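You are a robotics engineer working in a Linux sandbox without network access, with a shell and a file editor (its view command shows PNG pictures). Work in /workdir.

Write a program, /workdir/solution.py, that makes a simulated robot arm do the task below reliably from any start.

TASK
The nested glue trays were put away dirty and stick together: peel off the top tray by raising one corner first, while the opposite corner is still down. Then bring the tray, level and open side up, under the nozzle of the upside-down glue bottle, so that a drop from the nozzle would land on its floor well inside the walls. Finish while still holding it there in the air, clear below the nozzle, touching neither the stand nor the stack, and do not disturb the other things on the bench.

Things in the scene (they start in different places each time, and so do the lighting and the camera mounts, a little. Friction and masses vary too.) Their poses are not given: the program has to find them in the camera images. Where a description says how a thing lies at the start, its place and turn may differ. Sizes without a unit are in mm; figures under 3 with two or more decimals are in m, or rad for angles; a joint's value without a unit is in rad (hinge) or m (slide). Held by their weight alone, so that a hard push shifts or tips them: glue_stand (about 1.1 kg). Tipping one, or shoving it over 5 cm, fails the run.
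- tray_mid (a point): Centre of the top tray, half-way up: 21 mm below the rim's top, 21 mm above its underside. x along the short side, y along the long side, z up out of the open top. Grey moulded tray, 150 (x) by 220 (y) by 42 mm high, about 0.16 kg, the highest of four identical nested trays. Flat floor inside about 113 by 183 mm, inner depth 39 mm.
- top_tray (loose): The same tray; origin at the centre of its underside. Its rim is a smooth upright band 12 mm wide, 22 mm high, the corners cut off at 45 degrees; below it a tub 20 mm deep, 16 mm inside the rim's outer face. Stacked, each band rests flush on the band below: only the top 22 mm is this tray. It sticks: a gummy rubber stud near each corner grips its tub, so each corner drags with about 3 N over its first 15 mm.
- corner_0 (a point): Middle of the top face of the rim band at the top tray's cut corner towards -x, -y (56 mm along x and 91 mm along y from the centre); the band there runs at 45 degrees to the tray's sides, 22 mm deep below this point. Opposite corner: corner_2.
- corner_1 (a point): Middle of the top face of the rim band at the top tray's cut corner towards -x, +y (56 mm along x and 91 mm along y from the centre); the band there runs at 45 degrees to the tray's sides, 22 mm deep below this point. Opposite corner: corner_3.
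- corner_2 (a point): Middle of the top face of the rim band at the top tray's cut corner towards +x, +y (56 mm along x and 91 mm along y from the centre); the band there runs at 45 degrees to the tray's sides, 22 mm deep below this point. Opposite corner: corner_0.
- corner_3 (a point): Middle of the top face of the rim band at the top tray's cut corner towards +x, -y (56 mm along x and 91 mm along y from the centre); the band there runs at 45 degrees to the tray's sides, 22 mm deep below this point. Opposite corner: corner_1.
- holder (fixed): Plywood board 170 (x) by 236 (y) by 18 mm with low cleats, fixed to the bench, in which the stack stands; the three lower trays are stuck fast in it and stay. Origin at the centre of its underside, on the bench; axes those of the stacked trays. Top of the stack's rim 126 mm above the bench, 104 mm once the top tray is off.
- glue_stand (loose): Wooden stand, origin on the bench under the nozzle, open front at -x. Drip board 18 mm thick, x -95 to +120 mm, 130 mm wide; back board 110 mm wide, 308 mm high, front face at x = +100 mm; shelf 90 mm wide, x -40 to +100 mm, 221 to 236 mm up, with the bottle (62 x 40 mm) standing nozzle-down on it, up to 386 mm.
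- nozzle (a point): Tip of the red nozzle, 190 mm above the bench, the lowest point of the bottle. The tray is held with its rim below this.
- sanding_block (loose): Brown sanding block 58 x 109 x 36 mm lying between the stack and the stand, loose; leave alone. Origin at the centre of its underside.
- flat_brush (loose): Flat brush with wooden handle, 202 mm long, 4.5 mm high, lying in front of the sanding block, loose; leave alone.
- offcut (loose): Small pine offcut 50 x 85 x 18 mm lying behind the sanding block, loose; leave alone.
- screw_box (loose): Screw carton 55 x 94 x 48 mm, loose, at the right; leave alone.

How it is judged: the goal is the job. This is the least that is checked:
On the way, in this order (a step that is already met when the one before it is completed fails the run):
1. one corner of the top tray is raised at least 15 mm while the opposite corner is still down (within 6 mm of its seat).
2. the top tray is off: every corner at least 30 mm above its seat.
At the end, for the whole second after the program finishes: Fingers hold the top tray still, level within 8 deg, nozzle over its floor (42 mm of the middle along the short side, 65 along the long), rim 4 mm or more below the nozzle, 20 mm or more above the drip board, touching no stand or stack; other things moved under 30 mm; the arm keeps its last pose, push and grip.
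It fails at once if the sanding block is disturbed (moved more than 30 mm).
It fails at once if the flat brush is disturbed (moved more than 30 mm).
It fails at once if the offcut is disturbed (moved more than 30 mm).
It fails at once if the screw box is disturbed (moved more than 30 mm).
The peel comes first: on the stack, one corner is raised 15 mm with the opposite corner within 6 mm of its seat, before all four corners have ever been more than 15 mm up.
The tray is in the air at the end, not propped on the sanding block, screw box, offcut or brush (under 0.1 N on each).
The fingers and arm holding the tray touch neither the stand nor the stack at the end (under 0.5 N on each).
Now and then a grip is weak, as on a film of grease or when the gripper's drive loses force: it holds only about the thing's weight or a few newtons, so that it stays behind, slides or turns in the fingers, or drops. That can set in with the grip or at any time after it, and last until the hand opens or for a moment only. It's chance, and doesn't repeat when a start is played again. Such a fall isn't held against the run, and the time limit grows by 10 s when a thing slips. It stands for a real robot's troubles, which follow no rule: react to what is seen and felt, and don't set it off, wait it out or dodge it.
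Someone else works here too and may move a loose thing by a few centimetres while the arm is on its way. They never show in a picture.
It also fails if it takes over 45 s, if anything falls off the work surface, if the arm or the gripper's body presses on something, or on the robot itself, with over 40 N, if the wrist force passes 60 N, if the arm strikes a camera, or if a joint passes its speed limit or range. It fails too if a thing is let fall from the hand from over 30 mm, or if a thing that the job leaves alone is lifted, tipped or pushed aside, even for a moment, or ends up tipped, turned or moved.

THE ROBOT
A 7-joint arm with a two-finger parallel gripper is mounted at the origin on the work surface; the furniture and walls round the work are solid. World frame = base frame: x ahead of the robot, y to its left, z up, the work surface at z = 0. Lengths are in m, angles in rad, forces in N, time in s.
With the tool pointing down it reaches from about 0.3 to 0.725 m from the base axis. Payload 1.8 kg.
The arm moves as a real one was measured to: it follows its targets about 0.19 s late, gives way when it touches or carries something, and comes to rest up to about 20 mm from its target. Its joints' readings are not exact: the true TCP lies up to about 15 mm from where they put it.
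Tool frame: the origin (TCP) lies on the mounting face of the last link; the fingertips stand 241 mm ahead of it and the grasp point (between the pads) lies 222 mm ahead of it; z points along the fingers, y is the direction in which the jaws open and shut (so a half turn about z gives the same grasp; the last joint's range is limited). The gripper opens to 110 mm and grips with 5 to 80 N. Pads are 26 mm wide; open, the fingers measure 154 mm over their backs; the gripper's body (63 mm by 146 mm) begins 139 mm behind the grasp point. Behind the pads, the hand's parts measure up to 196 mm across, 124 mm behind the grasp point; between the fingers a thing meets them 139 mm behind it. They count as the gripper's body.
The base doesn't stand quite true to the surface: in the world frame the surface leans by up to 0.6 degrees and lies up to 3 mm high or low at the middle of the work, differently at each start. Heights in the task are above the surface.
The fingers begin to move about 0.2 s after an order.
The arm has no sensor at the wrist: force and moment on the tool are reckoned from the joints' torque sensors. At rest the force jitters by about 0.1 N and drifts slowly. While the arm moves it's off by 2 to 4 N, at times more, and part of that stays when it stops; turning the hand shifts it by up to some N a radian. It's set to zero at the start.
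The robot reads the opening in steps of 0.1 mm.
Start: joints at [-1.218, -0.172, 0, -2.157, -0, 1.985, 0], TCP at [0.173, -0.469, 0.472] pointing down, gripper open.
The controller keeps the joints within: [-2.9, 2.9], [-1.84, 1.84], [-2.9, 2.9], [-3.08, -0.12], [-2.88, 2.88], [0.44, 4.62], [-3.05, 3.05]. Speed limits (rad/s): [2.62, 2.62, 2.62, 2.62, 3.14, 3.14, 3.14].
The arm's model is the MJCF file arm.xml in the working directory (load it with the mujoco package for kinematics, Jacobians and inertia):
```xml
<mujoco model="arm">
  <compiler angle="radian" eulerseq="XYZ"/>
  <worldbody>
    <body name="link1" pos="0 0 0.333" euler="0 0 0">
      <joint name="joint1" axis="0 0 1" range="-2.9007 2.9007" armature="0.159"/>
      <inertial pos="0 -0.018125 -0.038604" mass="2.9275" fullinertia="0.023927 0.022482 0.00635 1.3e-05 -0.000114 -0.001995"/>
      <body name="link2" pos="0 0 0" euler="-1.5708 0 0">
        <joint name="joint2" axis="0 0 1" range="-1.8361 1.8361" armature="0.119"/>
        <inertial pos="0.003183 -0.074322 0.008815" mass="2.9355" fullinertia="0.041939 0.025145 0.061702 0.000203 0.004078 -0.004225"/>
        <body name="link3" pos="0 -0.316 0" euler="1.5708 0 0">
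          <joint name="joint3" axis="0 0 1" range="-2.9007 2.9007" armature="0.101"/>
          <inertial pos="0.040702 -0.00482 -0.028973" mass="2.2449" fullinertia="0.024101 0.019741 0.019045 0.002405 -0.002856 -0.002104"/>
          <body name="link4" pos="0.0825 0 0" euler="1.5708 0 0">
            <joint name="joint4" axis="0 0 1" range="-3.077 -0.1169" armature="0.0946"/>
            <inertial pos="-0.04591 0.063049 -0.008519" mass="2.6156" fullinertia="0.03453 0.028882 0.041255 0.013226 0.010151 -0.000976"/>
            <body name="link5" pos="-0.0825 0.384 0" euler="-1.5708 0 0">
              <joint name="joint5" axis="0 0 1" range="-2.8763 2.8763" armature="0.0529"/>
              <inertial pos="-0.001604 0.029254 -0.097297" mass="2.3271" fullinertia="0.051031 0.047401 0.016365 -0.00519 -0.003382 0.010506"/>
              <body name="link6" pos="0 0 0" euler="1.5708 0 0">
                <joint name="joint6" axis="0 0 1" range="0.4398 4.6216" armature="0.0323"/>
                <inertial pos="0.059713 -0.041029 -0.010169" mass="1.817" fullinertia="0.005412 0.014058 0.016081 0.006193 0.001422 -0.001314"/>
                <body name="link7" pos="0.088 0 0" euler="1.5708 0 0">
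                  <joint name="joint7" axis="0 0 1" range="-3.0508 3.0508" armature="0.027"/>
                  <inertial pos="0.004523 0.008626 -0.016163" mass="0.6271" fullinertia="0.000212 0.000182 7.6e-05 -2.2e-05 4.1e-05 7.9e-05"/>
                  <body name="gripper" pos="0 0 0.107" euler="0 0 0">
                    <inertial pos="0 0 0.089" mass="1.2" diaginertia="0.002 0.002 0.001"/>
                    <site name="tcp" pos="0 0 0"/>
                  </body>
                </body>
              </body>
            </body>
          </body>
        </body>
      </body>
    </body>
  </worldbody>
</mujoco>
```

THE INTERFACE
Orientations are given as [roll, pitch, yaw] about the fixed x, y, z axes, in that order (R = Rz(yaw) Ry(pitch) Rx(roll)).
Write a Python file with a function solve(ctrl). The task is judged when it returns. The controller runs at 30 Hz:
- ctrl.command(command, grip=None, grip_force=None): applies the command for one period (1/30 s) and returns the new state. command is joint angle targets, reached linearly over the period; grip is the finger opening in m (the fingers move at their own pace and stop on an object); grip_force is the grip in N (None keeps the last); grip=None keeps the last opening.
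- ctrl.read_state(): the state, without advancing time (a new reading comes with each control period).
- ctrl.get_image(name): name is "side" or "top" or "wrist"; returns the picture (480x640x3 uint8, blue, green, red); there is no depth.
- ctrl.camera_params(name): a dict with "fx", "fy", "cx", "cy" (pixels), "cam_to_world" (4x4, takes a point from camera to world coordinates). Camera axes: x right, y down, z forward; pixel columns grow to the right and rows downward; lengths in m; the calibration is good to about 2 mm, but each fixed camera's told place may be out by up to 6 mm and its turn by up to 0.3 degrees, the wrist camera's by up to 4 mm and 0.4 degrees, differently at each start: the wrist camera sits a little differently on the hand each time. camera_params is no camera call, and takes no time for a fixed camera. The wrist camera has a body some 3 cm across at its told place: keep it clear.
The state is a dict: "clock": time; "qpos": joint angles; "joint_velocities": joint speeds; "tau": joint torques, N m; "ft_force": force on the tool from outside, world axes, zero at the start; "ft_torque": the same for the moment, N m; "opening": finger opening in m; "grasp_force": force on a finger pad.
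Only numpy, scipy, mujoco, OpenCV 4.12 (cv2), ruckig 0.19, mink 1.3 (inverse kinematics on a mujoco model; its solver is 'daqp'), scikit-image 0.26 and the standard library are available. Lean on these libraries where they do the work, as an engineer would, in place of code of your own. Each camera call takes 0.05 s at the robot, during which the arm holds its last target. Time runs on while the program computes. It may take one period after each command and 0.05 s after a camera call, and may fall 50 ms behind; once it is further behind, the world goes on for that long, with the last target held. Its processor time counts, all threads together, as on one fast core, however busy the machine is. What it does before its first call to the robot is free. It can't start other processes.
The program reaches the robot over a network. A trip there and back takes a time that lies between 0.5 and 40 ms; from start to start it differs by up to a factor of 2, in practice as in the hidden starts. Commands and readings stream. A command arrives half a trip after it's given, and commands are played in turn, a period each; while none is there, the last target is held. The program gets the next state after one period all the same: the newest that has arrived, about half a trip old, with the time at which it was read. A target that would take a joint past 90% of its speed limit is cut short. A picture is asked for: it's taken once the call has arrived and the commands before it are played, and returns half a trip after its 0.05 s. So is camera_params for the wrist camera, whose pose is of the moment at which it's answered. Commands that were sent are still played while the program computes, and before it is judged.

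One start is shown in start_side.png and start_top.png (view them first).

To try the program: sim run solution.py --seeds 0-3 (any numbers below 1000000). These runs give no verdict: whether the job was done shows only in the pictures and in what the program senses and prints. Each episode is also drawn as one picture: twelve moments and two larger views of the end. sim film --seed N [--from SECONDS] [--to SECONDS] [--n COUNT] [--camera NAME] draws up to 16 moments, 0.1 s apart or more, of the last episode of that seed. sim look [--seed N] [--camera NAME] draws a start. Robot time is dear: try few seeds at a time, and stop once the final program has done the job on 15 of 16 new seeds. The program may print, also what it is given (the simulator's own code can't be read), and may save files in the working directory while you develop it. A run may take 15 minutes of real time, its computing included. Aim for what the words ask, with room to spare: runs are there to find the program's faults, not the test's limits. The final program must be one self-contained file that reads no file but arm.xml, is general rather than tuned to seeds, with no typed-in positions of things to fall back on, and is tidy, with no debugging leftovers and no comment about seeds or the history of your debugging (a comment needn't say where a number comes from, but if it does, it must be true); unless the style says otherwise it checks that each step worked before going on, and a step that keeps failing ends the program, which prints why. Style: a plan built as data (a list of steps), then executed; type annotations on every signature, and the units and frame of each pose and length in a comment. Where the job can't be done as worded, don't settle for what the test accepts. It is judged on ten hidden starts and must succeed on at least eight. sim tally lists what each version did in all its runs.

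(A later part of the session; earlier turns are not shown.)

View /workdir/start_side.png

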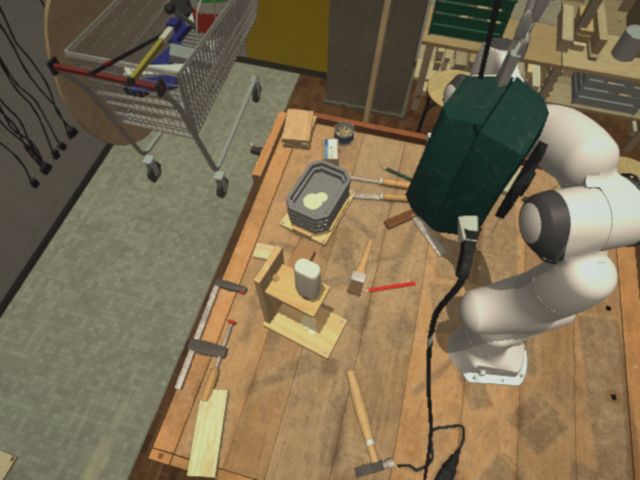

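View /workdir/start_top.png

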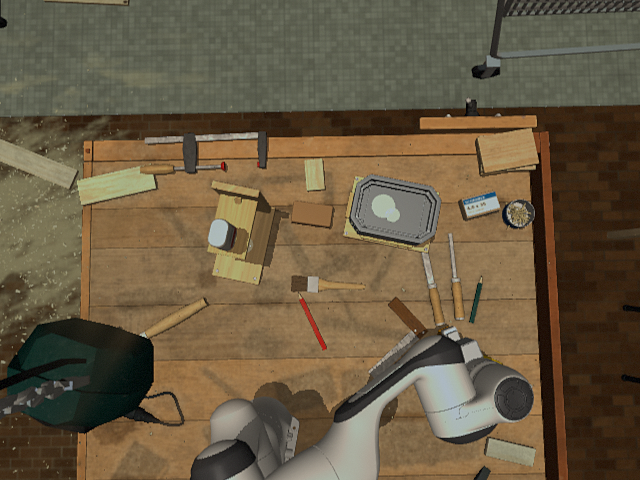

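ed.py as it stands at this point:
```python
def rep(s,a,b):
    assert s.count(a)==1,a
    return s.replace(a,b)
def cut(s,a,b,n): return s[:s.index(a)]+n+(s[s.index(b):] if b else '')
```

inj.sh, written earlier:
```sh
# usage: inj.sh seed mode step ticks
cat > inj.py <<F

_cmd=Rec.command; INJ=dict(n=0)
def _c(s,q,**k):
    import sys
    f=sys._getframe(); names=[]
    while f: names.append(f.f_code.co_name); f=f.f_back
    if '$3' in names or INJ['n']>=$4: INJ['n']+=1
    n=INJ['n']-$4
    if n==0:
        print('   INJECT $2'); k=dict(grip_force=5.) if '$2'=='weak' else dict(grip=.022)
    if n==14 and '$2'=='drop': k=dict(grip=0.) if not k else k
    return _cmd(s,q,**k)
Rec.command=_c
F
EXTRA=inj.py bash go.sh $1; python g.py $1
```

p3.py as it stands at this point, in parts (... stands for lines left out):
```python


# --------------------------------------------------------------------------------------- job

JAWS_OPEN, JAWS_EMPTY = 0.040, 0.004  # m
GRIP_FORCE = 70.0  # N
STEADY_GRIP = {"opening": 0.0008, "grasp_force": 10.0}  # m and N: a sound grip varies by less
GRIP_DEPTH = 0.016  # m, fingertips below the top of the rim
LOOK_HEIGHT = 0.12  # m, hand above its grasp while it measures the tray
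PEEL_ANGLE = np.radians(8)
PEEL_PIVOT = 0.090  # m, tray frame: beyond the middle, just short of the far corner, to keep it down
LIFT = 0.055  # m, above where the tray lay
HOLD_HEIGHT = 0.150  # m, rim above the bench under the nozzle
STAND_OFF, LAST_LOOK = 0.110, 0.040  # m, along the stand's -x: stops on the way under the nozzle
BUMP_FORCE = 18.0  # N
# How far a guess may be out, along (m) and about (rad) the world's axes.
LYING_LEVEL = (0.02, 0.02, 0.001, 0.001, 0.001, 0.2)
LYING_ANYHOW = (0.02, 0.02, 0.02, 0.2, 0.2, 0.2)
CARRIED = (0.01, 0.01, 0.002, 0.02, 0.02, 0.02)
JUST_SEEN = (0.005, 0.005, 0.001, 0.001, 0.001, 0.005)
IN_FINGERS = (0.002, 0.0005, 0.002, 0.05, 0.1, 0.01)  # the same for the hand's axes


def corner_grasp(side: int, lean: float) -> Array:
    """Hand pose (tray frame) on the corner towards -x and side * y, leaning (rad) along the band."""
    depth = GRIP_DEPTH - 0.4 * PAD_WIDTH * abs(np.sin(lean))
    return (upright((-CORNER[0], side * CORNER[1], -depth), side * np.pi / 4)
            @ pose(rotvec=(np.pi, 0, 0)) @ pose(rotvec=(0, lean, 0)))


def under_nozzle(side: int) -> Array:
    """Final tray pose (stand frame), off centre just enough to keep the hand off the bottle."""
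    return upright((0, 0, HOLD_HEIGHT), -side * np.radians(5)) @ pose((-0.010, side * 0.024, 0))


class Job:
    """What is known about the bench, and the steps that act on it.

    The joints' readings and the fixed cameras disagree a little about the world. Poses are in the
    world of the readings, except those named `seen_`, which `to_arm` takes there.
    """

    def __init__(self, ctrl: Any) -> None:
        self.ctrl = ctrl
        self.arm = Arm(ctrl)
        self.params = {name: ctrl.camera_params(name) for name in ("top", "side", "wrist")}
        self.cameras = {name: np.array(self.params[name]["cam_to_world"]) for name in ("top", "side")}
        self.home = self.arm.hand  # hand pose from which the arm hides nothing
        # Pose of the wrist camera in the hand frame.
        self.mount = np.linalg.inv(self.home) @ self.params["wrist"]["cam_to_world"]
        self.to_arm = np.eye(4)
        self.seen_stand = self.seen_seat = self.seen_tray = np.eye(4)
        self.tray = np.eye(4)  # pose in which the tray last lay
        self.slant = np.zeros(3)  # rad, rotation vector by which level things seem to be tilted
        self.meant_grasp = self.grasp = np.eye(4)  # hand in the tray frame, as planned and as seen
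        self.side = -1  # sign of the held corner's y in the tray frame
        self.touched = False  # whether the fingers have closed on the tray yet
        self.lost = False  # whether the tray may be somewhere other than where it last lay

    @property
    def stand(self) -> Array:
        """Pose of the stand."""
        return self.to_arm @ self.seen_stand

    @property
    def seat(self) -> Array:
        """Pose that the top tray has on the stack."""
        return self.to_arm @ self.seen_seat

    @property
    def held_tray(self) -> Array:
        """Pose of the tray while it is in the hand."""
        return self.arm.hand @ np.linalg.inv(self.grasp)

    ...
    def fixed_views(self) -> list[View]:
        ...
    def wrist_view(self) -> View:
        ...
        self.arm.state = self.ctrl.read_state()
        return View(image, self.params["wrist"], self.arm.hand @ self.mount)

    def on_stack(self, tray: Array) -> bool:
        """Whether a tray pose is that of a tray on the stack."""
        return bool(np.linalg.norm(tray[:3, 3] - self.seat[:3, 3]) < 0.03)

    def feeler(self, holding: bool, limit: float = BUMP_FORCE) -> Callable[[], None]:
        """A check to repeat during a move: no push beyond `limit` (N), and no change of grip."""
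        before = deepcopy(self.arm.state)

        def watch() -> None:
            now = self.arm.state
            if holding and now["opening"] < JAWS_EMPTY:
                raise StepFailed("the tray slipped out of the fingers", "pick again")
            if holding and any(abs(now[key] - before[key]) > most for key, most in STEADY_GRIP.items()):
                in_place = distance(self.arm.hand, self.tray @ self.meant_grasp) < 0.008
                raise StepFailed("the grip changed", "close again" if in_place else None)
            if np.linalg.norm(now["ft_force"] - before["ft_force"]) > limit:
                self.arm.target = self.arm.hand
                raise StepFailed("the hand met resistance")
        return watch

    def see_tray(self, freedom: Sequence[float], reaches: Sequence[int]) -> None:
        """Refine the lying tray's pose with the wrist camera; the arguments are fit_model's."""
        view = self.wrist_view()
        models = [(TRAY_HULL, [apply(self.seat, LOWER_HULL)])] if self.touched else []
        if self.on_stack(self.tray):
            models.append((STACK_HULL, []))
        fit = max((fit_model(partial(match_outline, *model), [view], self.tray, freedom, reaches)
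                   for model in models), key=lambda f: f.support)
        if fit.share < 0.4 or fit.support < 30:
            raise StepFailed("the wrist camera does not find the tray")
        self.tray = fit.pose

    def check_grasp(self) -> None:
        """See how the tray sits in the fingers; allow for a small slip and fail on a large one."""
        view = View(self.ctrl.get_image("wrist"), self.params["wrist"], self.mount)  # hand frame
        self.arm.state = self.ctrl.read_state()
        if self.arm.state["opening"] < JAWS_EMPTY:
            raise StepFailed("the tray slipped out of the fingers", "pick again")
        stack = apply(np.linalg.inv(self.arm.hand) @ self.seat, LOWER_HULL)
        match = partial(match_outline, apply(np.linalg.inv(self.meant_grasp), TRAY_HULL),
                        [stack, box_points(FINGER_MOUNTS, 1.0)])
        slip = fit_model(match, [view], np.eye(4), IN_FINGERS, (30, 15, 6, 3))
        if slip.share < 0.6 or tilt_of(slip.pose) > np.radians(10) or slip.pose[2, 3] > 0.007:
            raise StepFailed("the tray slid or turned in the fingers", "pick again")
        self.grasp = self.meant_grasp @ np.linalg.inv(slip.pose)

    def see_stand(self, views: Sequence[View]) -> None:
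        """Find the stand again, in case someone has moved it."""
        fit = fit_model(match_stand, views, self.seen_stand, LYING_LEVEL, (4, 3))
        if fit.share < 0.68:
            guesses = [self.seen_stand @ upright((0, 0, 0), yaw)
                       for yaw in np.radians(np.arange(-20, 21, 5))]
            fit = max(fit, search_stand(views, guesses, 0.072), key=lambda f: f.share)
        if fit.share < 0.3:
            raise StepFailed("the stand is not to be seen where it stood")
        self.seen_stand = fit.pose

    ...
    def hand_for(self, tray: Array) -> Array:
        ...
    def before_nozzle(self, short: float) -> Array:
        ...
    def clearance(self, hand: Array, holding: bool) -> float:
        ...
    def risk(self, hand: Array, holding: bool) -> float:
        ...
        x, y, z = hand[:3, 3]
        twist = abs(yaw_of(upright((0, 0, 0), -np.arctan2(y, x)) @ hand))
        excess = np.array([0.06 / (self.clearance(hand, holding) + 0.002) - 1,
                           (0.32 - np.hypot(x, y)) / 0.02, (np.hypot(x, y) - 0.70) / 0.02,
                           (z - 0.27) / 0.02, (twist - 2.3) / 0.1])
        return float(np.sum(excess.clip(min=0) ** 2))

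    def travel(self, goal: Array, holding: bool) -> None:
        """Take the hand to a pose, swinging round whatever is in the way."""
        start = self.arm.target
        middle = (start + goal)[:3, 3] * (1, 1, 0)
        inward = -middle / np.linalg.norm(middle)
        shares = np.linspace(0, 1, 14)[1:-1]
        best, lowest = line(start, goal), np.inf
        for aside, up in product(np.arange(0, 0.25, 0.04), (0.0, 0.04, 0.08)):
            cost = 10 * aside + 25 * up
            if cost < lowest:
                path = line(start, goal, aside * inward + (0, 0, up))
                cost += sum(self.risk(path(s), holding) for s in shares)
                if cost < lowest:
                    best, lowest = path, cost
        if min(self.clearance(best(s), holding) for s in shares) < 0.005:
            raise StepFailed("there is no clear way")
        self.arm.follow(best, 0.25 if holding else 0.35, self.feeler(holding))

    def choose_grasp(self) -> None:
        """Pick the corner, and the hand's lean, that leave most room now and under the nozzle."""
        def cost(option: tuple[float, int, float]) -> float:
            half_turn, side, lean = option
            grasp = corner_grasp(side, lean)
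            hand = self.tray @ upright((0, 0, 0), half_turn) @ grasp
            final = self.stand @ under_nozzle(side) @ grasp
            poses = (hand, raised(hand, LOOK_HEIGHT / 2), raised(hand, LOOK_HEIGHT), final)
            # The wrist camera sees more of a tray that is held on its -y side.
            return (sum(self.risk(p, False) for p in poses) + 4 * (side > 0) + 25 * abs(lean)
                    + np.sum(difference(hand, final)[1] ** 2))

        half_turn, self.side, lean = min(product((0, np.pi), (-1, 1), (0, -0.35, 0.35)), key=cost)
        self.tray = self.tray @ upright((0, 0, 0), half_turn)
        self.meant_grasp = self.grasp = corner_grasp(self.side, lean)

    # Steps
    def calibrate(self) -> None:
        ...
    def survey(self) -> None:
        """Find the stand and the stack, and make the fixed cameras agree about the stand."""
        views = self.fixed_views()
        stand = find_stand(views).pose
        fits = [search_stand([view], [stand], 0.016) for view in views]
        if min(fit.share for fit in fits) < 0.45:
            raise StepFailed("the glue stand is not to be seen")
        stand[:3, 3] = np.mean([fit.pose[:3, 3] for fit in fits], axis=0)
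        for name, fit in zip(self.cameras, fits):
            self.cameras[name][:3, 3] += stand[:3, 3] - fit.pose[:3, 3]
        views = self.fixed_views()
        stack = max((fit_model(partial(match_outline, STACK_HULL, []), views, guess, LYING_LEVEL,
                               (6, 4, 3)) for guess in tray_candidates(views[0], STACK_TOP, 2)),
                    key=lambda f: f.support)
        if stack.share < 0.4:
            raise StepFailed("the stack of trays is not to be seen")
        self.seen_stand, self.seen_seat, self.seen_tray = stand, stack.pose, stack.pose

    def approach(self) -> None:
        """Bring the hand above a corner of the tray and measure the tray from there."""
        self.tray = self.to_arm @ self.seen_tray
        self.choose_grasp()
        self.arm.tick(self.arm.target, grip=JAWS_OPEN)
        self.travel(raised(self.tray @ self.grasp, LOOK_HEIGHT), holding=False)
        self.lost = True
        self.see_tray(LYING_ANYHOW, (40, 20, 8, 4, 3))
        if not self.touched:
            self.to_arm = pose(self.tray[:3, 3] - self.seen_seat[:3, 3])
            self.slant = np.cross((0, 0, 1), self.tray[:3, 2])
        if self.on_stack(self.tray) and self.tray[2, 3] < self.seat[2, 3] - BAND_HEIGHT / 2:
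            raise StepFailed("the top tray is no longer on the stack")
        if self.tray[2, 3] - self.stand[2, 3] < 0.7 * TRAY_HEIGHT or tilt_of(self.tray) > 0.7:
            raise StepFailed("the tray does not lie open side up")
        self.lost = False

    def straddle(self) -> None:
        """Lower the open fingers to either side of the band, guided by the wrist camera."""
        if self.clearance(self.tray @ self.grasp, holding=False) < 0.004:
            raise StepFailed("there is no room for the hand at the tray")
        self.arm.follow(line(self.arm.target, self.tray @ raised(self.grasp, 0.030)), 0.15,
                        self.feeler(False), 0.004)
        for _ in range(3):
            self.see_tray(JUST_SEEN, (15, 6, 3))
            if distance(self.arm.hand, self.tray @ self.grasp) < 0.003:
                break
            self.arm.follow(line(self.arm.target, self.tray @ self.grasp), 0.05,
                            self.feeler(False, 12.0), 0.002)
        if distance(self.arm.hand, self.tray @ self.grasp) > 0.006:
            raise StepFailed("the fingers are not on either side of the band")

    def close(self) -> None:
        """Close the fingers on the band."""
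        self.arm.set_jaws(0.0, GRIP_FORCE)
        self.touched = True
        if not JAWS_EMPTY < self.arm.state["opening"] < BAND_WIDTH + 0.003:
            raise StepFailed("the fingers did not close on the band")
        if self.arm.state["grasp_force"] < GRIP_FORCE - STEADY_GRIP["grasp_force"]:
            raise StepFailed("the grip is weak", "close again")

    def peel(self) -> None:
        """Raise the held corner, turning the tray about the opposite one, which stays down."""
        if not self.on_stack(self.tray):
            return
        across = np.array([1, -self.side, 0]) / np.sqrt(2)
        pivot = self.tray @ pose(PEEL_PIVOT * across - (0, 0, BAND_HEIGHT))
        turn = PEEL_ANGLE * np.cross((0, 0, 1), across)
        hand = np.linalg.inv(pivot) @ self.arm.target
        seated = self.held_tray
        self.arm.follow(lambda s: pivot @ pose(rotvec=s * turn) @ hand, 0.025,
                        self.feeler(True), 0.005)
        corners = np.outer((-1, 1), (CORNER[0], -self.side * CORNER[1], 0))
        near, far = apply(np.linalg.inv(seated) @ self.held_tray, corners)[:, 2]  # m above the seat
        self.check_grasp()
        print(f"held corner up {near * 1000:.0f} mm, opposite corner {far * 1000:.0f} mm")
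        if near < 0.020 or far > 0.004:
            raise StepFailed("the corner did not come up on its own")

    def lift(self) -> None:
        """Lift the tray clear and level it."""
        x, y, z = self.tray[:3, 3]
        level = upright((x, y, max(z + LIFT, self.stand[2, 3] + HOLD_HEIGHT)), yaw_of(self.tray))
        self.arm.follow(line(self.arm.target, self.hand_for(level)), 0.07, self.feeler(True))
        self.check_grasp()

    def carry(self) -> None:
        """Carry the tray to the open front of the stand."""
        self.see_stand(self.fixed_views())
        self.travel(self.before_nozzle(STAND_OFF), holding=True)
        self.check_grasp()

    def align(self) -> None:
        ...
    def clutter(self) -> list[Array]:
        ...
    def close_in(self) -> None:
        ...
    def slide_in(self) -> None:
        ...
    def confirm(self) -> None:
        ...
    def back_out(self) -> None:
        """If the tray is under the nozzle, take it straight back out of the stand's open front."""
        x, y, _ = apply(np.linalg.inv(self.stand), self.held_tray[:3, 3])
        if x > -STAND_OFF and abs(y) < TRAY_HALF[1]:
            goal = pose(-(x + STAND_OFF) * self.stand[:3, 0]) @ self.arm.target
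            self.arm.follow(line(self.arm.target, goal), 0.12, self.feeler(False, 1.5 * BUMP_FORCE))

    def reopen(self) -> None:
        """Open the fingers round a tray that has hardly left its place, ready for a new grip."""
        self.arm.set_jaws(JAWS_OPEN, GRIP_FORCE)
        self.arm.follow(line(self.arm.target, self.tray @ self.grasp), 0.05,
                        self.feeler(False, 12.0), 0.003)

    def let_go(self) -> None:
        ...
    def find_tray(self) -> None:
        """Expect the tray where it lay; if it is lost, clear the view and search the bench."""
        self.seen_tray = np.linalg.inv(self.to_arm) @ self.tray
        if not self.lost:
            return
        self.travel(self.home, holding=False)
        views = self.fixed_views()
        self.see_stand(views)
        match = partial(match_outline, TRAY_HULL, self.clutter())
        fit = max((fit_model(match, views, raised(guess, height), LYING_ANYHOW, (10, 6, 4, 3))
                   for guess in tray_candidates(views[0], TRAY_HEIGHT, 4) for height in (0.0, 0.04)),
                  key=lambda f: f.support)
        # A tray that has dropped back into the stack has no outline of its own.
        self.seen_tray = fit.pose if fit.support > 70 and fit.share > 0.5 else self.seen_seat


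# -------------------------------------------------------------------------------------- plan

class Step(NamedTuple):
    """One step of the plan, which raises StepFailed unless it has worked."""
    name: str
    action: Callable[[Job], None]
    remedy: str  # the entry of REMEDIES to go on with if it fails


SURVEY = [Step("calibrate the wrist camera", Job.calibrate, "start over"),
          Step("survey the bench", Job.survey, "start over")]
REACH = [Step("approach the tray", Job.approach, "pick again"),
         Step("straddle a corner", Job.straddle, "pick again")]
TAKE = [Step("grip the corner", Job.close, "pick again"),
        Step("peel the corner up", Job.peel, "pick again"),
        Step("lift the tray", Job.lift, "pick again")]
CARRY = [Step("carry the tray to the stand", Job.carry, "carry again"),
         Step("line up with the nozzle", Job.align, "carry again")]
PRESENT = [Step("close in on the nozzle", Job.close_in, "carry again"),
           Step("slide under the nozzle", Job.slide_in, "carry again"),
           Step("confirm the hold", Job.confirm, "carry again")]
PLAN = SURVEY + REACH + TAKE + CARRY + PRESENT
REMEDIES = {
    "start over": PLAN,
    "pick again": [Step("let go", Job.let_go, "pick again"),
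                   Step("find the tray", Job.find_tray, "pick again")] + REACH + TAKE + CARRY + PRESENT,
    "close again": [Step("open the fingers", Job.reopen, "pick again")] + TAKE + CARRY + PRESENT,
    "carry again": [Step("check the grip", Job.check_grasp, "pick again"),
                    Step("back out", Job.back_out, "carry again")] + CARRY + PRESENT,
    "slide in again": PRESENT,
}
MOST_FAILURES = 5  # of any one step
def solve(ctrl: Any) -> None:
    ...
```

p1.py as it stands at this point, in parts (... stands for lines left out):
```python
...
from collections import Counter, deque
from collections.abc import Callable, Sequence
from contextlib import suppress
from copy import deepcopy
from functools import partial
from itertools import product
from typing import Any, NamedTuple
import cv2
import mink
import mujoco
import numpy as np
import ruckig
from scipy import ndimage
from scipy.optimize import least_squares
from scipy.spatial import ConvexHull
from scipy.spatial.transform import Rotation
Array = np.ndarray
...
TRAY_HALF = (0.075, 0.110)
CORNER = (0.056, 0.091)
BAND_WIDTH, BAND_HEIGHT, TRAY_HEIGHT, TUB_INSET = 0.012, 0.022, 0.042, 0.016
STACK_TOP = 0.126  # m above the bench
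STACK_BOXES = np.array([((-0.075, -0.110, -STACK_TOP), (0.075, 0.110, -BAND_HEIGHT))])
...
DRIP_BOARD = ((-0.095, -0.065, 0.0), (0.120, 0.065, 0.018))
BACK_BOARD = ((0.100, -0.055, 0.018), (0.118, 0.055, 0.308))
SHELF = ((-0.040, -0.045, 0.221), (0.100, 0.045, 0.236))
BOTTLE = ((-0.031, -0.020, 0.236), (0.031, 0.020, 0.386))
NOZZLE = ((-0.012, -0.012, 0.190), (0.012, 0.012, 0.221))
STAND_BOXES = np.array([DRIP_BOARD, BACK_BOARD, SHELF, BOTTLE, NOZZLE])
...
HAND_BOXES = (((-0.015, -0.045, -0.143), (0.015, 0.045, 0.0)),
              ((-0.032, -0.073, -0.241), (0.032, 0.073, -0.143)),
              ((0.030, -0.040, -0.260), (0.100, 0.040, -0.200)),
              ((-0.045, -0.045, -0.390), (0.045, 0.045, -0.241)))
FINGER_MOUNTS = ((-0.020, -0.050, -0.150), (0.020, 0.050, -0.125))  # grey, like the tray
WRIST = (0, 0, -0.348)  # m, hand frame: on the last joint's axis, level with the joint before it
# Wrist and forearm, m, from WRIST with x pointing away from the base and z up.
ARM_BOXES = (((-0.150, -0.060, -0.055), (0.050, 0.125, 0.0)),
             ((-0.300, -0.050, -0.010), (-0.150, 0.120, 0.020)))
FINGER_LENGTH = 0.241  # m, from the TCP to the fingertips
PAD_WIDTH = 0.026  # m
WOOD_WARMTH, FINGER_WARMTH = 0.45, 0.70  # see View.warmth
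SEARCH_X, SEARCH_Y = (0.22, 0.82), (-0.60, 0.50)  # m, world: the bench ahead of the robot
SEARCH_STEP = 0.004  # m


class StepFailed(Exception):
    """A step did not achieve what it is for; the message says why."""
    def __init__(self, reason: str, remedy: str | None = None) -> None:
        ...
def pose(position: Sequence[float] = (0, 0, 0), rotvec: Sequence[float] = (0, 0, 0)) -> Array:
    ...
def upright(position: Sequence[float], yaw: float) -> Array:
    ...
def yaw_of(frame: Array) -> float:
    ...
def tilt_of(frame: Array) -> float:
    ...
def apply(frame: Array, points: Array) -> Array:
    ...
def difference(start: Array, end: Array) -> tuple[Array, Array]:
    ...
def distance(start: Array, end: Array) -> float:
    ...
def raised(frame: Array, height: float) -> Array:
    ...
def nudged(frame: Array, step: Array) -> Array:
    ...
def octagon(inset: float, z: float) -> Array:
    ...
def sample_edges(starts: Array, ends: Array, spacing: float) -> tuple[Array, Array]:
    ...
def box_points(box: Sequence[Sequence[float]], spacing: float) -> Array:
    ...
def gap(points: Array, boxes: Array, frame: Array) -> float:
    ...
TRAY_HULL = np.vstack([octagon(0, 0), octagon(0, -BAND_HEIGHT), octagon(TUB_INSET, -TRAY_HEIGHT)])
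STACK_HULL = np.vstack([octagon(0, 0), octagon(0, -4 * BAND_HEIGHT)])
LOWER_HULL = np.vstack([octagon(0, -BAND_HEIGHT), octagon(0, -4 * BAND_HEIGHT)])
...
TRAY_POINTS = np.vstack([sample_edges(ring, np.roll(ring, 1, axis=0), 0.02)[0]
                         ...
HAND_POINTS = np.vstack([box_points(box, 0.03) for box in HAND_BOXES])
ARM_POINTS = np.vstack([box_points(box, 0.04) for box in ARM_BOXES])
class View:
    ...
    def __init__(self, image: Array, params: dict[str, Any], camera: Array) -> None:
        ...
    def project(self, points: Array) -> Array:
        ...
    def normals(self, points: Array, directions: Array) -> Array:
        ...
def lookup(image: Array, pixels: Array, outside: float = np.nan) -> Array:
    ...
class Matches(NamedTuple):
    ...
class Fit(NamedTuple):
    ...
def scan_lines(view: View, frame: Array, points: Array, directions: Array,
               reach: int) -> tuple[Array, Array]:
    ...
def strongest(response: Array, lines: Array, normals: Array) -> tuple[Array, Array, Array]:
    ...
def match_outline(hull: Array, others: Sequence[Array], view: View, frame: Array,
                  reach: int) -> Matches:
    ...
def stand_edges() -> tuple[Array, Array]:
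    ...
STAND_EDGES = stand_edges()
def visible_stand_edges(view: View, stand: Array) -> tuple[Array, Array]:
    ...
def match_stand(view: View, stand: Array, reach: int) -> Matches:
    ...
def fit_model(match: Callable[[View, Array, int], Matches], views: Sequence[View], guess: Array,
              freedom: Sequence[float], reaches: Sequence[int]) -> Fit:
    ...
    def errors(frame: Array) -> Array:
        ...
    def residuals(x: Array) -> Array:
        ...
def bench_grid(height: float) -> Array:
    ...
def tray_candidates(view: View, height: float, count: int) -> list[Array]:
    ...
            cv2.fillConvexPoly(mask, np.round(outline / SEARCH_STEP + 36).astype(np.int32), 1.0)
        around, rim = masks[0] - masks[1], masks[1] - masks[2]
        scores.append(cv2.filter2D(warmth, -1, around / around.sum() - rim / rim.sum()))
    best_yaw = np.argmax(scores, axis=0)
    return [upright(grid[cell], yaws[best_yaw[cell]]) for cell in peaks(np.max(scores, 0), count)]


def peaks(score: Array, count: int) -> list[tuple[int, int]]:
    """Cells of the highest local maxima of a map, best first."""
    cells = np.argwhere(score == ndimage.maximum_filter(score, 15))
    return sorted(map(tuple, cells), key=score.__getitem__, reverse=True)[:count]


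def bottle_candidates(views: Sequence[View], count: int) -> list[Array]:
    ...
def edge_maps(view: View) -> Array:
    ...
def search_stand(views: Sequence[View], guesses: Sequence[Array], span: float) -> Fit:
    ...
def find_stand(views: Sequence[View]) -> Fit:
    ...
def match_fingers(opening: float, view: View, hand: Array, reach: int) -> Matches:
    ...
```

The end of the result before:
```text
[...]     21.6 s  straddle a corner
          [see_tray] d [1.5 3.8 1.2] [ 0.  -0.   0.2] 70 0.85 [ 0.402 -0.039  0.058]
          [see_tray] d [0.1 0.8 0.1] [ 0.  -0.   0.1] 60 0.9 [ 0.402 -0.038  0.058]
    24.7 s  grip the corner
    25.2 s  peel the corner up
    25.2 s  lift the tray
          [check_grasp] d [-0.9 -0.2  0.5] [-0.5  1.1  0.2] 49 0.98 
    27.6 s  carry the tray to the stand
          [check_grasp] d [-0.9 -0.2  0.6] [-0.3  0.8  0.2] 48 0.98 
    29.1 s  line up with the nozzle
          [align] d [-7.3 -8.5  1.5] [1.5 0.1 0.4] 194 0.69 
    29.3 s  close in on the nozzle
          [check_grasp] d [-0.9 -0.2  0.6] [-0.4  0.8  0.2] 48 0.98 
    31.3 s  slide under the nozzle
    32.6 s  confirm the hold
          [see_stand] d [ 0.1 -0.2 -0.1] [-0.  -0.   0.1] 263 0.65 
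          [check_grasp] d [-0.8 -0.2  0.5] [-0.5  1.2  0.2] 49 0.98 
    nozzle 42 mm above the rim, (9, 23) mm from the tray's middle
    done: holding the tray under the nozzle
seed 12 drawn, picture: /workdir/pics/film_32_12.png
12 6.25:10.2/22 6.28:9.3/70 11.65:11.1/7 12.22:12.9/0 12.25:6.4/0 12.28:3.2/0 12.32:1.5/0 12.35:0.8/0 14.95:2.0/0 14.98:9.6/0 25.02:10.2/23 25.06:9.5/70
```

```bash
cd /workdir; sim film --seed 10 --from 11.4 --to 19 --n 12 --camera side; cp $(ls -t pics/* | head -1) w1.png;  sim film --seed 12 --from 11.5 --to 19 --n 12 --camera side; cp $(ls -t pics/* | head -1) w2.png; python - <<'E'
import pickle,cv2,numpy as np
R=[]
for s in(10,12):
    d=pickle.load(open(f'data/r{s}.pkl','rb'));T=[(i,st['clock']) for n,i,st in d['ims'] if n=='top'];W=[i for n,i,st in d['ims'] if n=='wrist' and 21<st['clock']<26]
    z=lambda i:cv2.resize(i[130:370,170:490],None,fx=2,fy=2)
    R.append(np.hstack([z(T[0][0]),z([i for i,t in T if t>18][0]),z(T[-1][0])]));R.append(np.hstack(W[:3]))
cv2.imwrite('m.png',np.vstack(R))
E
```

View /workdir/w1.png

View /workdir/m.png

```text
picture: /workdir/pics/part_1_10.png
picture: /workdir/pics/part_2_12.png
```

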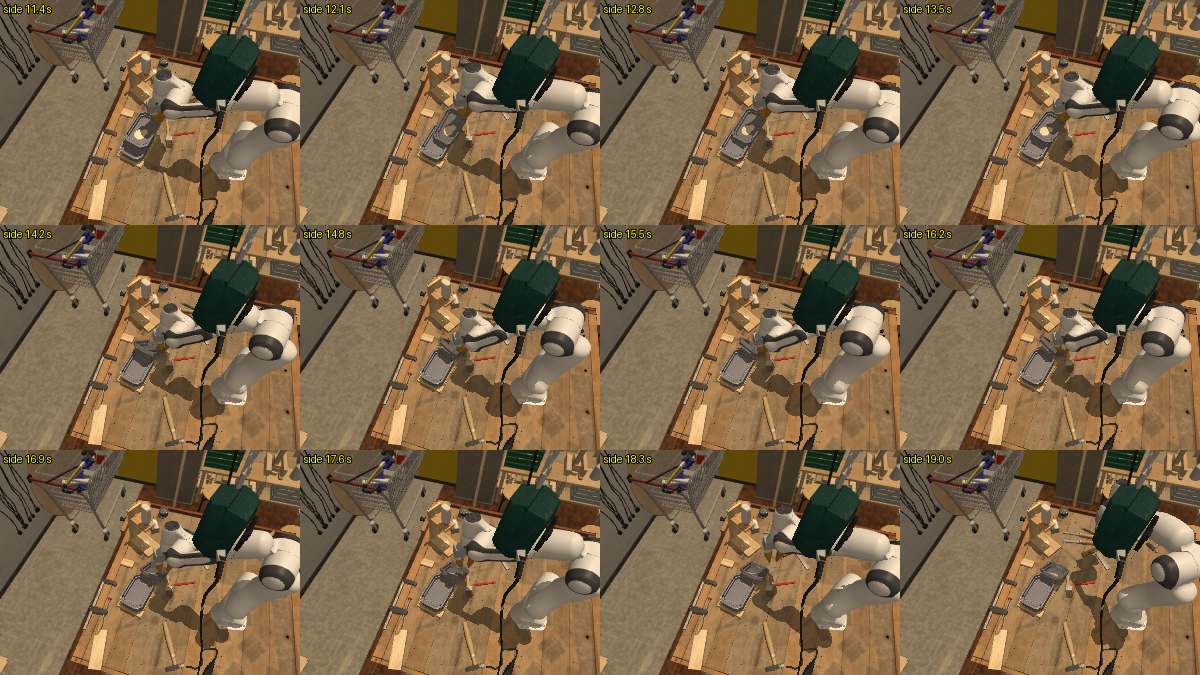

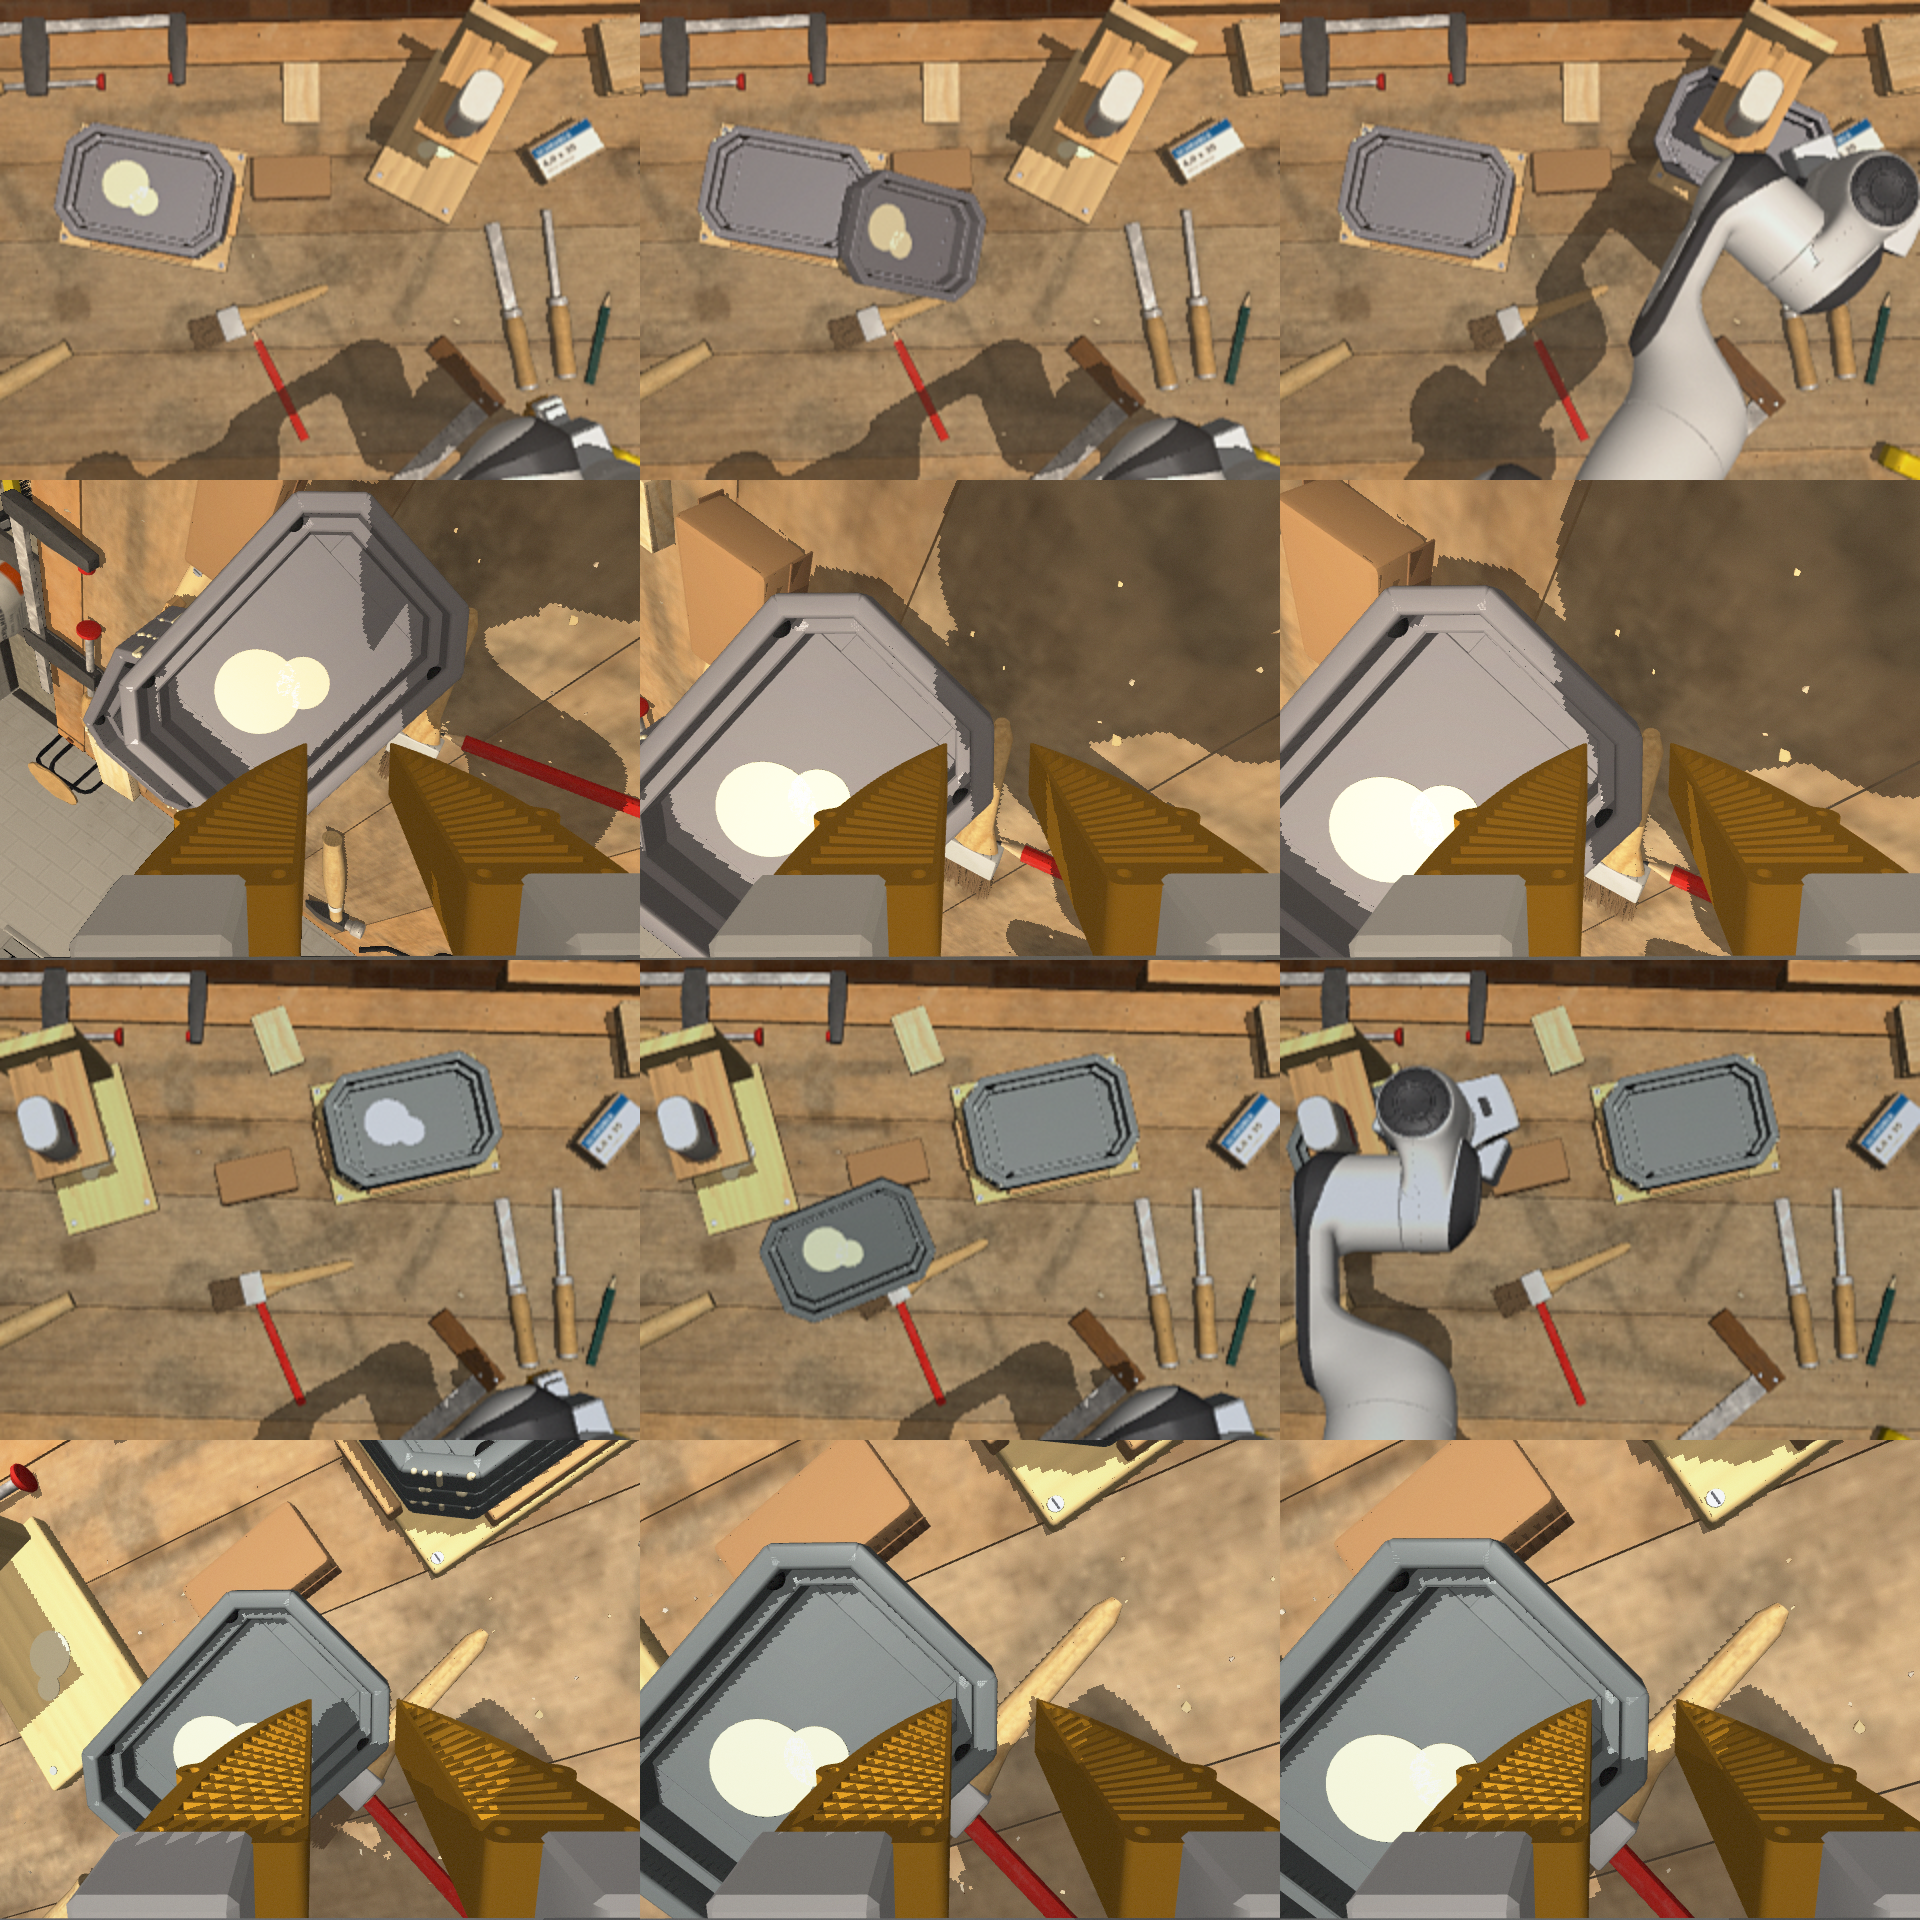

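```bash
cd /workdir; python - <<'E'
from ed import *
s=open('p3.py').read()
s=rep(s,'''        self.seen_stand = self.seen_seat = self.seen_tray = np.eye(4)
''','''        self.seen_stand = np.eye(4)
        self.seat = self.seen_seat = np.eye(4)  # pose that the top tray has on the stack
''')
s=cut(s,"    @property\n    def seat","    @property\n    def held_tray","")
s=rep(s,'''    # Sensing
''','''    @property
    def carried_off(self) -> bool:
        """Whether the hand has left the place where the tray last lay."""
        return bool(np.linalg.norm((self.arm.hand - self.tray @ self.grasp)[:2, 3]) > 0.03)

    # Sensing
''')
s=rep(s,'''    def feeler(self, holding: bool, limit: float = BUMP_FORCE) -> Callable[[], None]:
        """A check to repeat during a move: no push beyond `limit` (N), and no change of grip."""
''','''    def feeler(self, grip: Grip, limit: float = BUMP_FORCE) -> Callable[[], None]:
        """A check to repeat during a move: the grip is kept, and no push passes `limit` (N)."""
''')
s=rep(s,'if holding and now["opening"]','if grip != "none" and now["opening"]')
s=rep(s,'if holding and any(abs(now[key] - before[key]) > most for key, most in STEADY_GRIP.items()):','if grip == "firm" and any(abs(now[k] - before[k]) > STEADY_GRIP[k] for k in STEADY_GRIP):')
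s=s.replace("feeler(True","feeler(\"firm\"").replace("feeler(False","feeler(\"none\"")
s=rep(s,"\n\ndef corner_grasp",'''
Grip = Literal["none", "loose", "firm"]  # the hold on the tray that a move counts on


def corner_grasp''')
s=rep(s,'''goal: Array, holding: bool) -> None:
        """Take the hand to a pose, swinging round whatever is in the way."""
        start = self.arm.target
''','''goal: Array, grip: Grip) -> None:
        """Take the hand to a pose, swinging round whatever is in the way."""
        start, holding = self.arm.target, grip != "none"
''')
s=rep(s,"self.feeler(holding)","self.feeler(grip)")
s=rep(s,"LOOK_HEIGHT), holding=False)","LOOK_HEIGHT), \"none\")")
s=rep(s,"self.travel(raised(self.tray @ self.grasp, LOOK_HEIGHT),","self.travel(self.tray @ raised(self.grasp, LOOK_HEIGHT),")
s=rep(s,'''            hand = self.tray @ upright((0, 0, 0), half_turn) @ grasp
            final = self.stand @ under_nozzle(side) @ grasp
            poses = (hand, raised(hand, LOOK_HEIGHT / 2), raised(hand, LOOK_HEIGHT), final)
''','''            tray = self.tray @ upright((0, 0, 0), half_turn)
            poses = [tray @ raised(grasp, height) for height in np.linspace(0, LOOK_HEIGHT, 3)]
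            poses.append(self.stand @ under_nozzle(side) @ grasp)
''')
s=rep(s,"difference(hand, final)","difference(poses[0], poses[-1])")
s=rep(s,"(STAND_OFF), holding=True)","(STAND_OFF), \"firm\")")
s=rep(s,"self.home, holding=False","self.home, \"none\"")
s=rep(s,'''        models = [(TRAY_HULL, [apply(self.seat, LOWER_HULL)])] if self.touched else []
''','''        others = [apply(self.seat, LOWER_HULL), apply(self.stand, box_points(SHELF, 1.0))]
        models = [(TRAY_HULL, others)] if self.touched else []
''')
s=rep(s,"if self.on_stack(self.tray):\n            models","if self.on_stack(self.tray) or not self.touched:\n            models")
s=cut(s,"        if slip.share < 0.6","    def see_stand",'''        if slip.share < 0.6:
            raise StepFailed("the tray is not to be seen in the fingers", "pick again")
        self.grasp = self.meant_grasp @ np.linalg.inv(slip.pose)
        if tilt_of(slip.pose) > np.radians(10) or slip.pose[2, 3] > 0.007:
            raise StepFailed("the tray slid or turned in the fingers", "put back")
        if self.arm.state["grasp_force"] < WEAK_GRIP:
            raise StepFailed("the grip is weak", "put back")

''')
s=rep(s,'GRIP_FORCE - STEADY_GRIP["grasp_force"]','WEAK_GRIP')
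s=rep(s,"GRIP_FORCE = 70.0","GRIP_FORCE, WEAK_GRIP = 70.0, 55.0")
s=rep(s,"        self.seen_stand, self.seen_seat, self.seen_tray = stand, stack.pose, stack.pose\n","        self.seen_stand = stand\n        self.tray = self.seat = self.seen_seat = stack.pose\n")
s=rep(s,"        self.tray = self.to_arm @ self.seen_tray\n","")
s=rep(s,'''        if not self.touched:
            self.to_arm''','''        if not self.touched:
            self.seat = self.tray
            self.to_arm''')
s=rep(s,'''        self.arm.set_jaws(0.0, GRIP_FORCE)
        self.touched = True
''','''        if not self.touched:
            self.seat, self.touched = self.tray, True
        self.arm.set_jaws(0.0, GRIP_FORCE)
''')
s=rep(s,"tilt_of(self.tray) > 0.7","tilt_of(self.tray) > 0.9")
s=cut(s,"    def lift","    def carry",'''    def raise_level(self, grip: Grip) -> None:
        """Level the held tray, higher than the stack unless that would bring it near the nozzle."""
        x, y, _ = self.held_tray[:3, 3]
        near_nozzle = np.linalg.norm(self.stand[:2, 3] - (x, y)) < 0.16
        z = self.stand[2, 3] + HOLD_HEIGHT if near_nozzle else self.seat[2, 3] + LIFT
        goal = self.hand_for(upright((x, y, z), yaw_of(self.held_tray)))
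        self.arm.follow(line(self.arm.target, goal), 0.09, self.feeler(grip))

    def lift(self) -> None:
        """Lift the tray clear of what it lay on."""
        self.raise_level("firm")
        self.check_grasp()

''')
s=rep(s,"LIFT = 0.055  # m, above where the tray lay","LIFT = 0.055  # m, above the tray's seat on the stack")
s=cut(s,"    def reopen","\n\n# -------------------------------------------------------------------------------------- plan",'''    def take_back(self) -> None:
        """Bring a badly held tray back over the stack, where it can be set down on nothing else."""
        if not self.carried_off:
            return
        self.back_out()
        self.raise_level("loose")
        seat = min((self.seat, self.seat @ upright((0, 0, 0), np.pi)),
                   key=lambda option: np.linalg.norm(difference(self.held_tray, option)[1]))
        self.travel(raised(seat @ self.grasp, LIFT), "loose")
        self.tray = seat

    def reopen(self) -> None:
        """Open the fingers round a tray that has hardly left its place, ready for a new grip."""
        self.arm.set_jaws(JAWS_OPEN, GRIP_FORCE)
        self.grasp = self.meant_grasp
        self.arm.follow(line(self.arm.target, self.tray @ self.grasp), 0.05,
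                        self.feeler("none", TOUCH_FORCE), 0.003)

    def let_go(self) -> None:
        """Set the tray down if it is still in the fingers, open them and raise the hand."""
        self.lost = self.lost or self.carried_off
        if JAWS_EMPTY < self.arm.state["opening"] < JAWS_OPEN - 0.005:
            with suppress(StepFailed):  # either way the tray is down: it resists, or it has gone
                place = self.tray
                if self.carried_off:
                    self.back_out()
                    x, y, _ = self.held_tray[:3, 3]
                    place = upright((x, y, self.stand[2, 3] + TRAY_HEIGHT), yaw_of(self.held_tray))
                self.arm.follow(line(self.arm.target, raised(place @ self.grasp, 0.003)), 0.07,
                                self.feeler("loose", TOUCH_FORCE))
        self.arm.set_jaws(JAWS_OPEN, GRIP_FORCE)
        rise = np.clip(self.seat[2, 3] + 0.04 - self.arm.target[2, 3], 0.02, 0.15)
        self.arm.follow(line(self.arm.target, raised(self.arm.target, rise)), 0.2,
                        self.feeler("none"), 0.015)

    def find_tray(self) -> None:
        """Expect the tray where it lay; if it is lost, clear the view and search the bench."""
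        if not self.lost:
            return
        self.travel(self.home, "none")
        views = self.fixed_views()
        self.see_stand(views)
        match = partial(match_outline, TRAY_HULL, self.clutter())
        fits = [fit_model(match, views, raised(guess, height), LYING_ANYHOW, (10, 6, 4, 3))
                for guess in tray_candidates(views[0], TRAY_HEIGHT, 5) for height in (0.0, 0.04)]
        fits = [fit for fit in fits
                if fit.support > 60 and fit.share > 0.55 and grey_share(views[0], fit.pose) > 0.4]
        # A tray that has dropped back into the stack has no outline of its own.
        self.tray = self.to_arm @ max(fits, key=lambda f: f.support).pose if fits else self.seat
''')
s=rep(s,'self.feeler("none", 12.0)','self.feeler("none", TOUCH_FORCE)')
s=rep(s,'self.feeler("none", 1.5 * BUMP_FORCE)','self.feeler("loose")')
s=rep(s,"BUMP_FORCE = 18.0  # N","TOUCH_FORCE, BUMP_FORCE = 11.0, 18.0  # N, changes of force that stop a slow and a fast move")
open('p3.py','w').write(s)
s=open('p1.py').read()
s=rep(s,"def peaks(",'''def grey_share(view: View, tray: Array) -> float:
    """Share of a posed tray's inside that is grey in a picture."""
    inside = np.array([octagon(0, 0) * scale for scale in (0.3, 0.5, 0.7, 0.85)])
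    return float(np.mean(lookup(view.warmth, view.project(apply(tray, inside))) < GREY_WARMTH))


def peaks(''')
s=rep(s,"WOOD_WARMTH, FINGER_WARMTH = 0.45","GREY_WARMTH, WOOD_WARMTH, FINGER_WARMTH = 0.28, 0.45")
open('p1.py','w').write(s)
E
bash inj.sh 11 weak carry 45 | tee o.txt;  grep -q Traceback o.txt || bash inj.sh 5 drop slide_in 20
```

```text
seed 11: stopped at 0.00 s: the program stopped with an error, or used up its computing time (0.0 s)
  peaks (forces smoothed over 0.04 s; joint_speed as a share of its limit): {'wrist_N': 0.0, 'joint_speed': 0.0}
  printed:
    Traceback (most recent call last):
      File "/workdir/dev.py", line 550, in <module>
        Grip = Literal["none", "loose", "firm"]  # the hold on the tray that a move counts on
               ^^^^^^^
    NameError: name 'Literal' is not defined
11 6.19:10.2/23 6.22:9.5/70
mv: cannot stat 'data/run.pkl': No such file or directory
```

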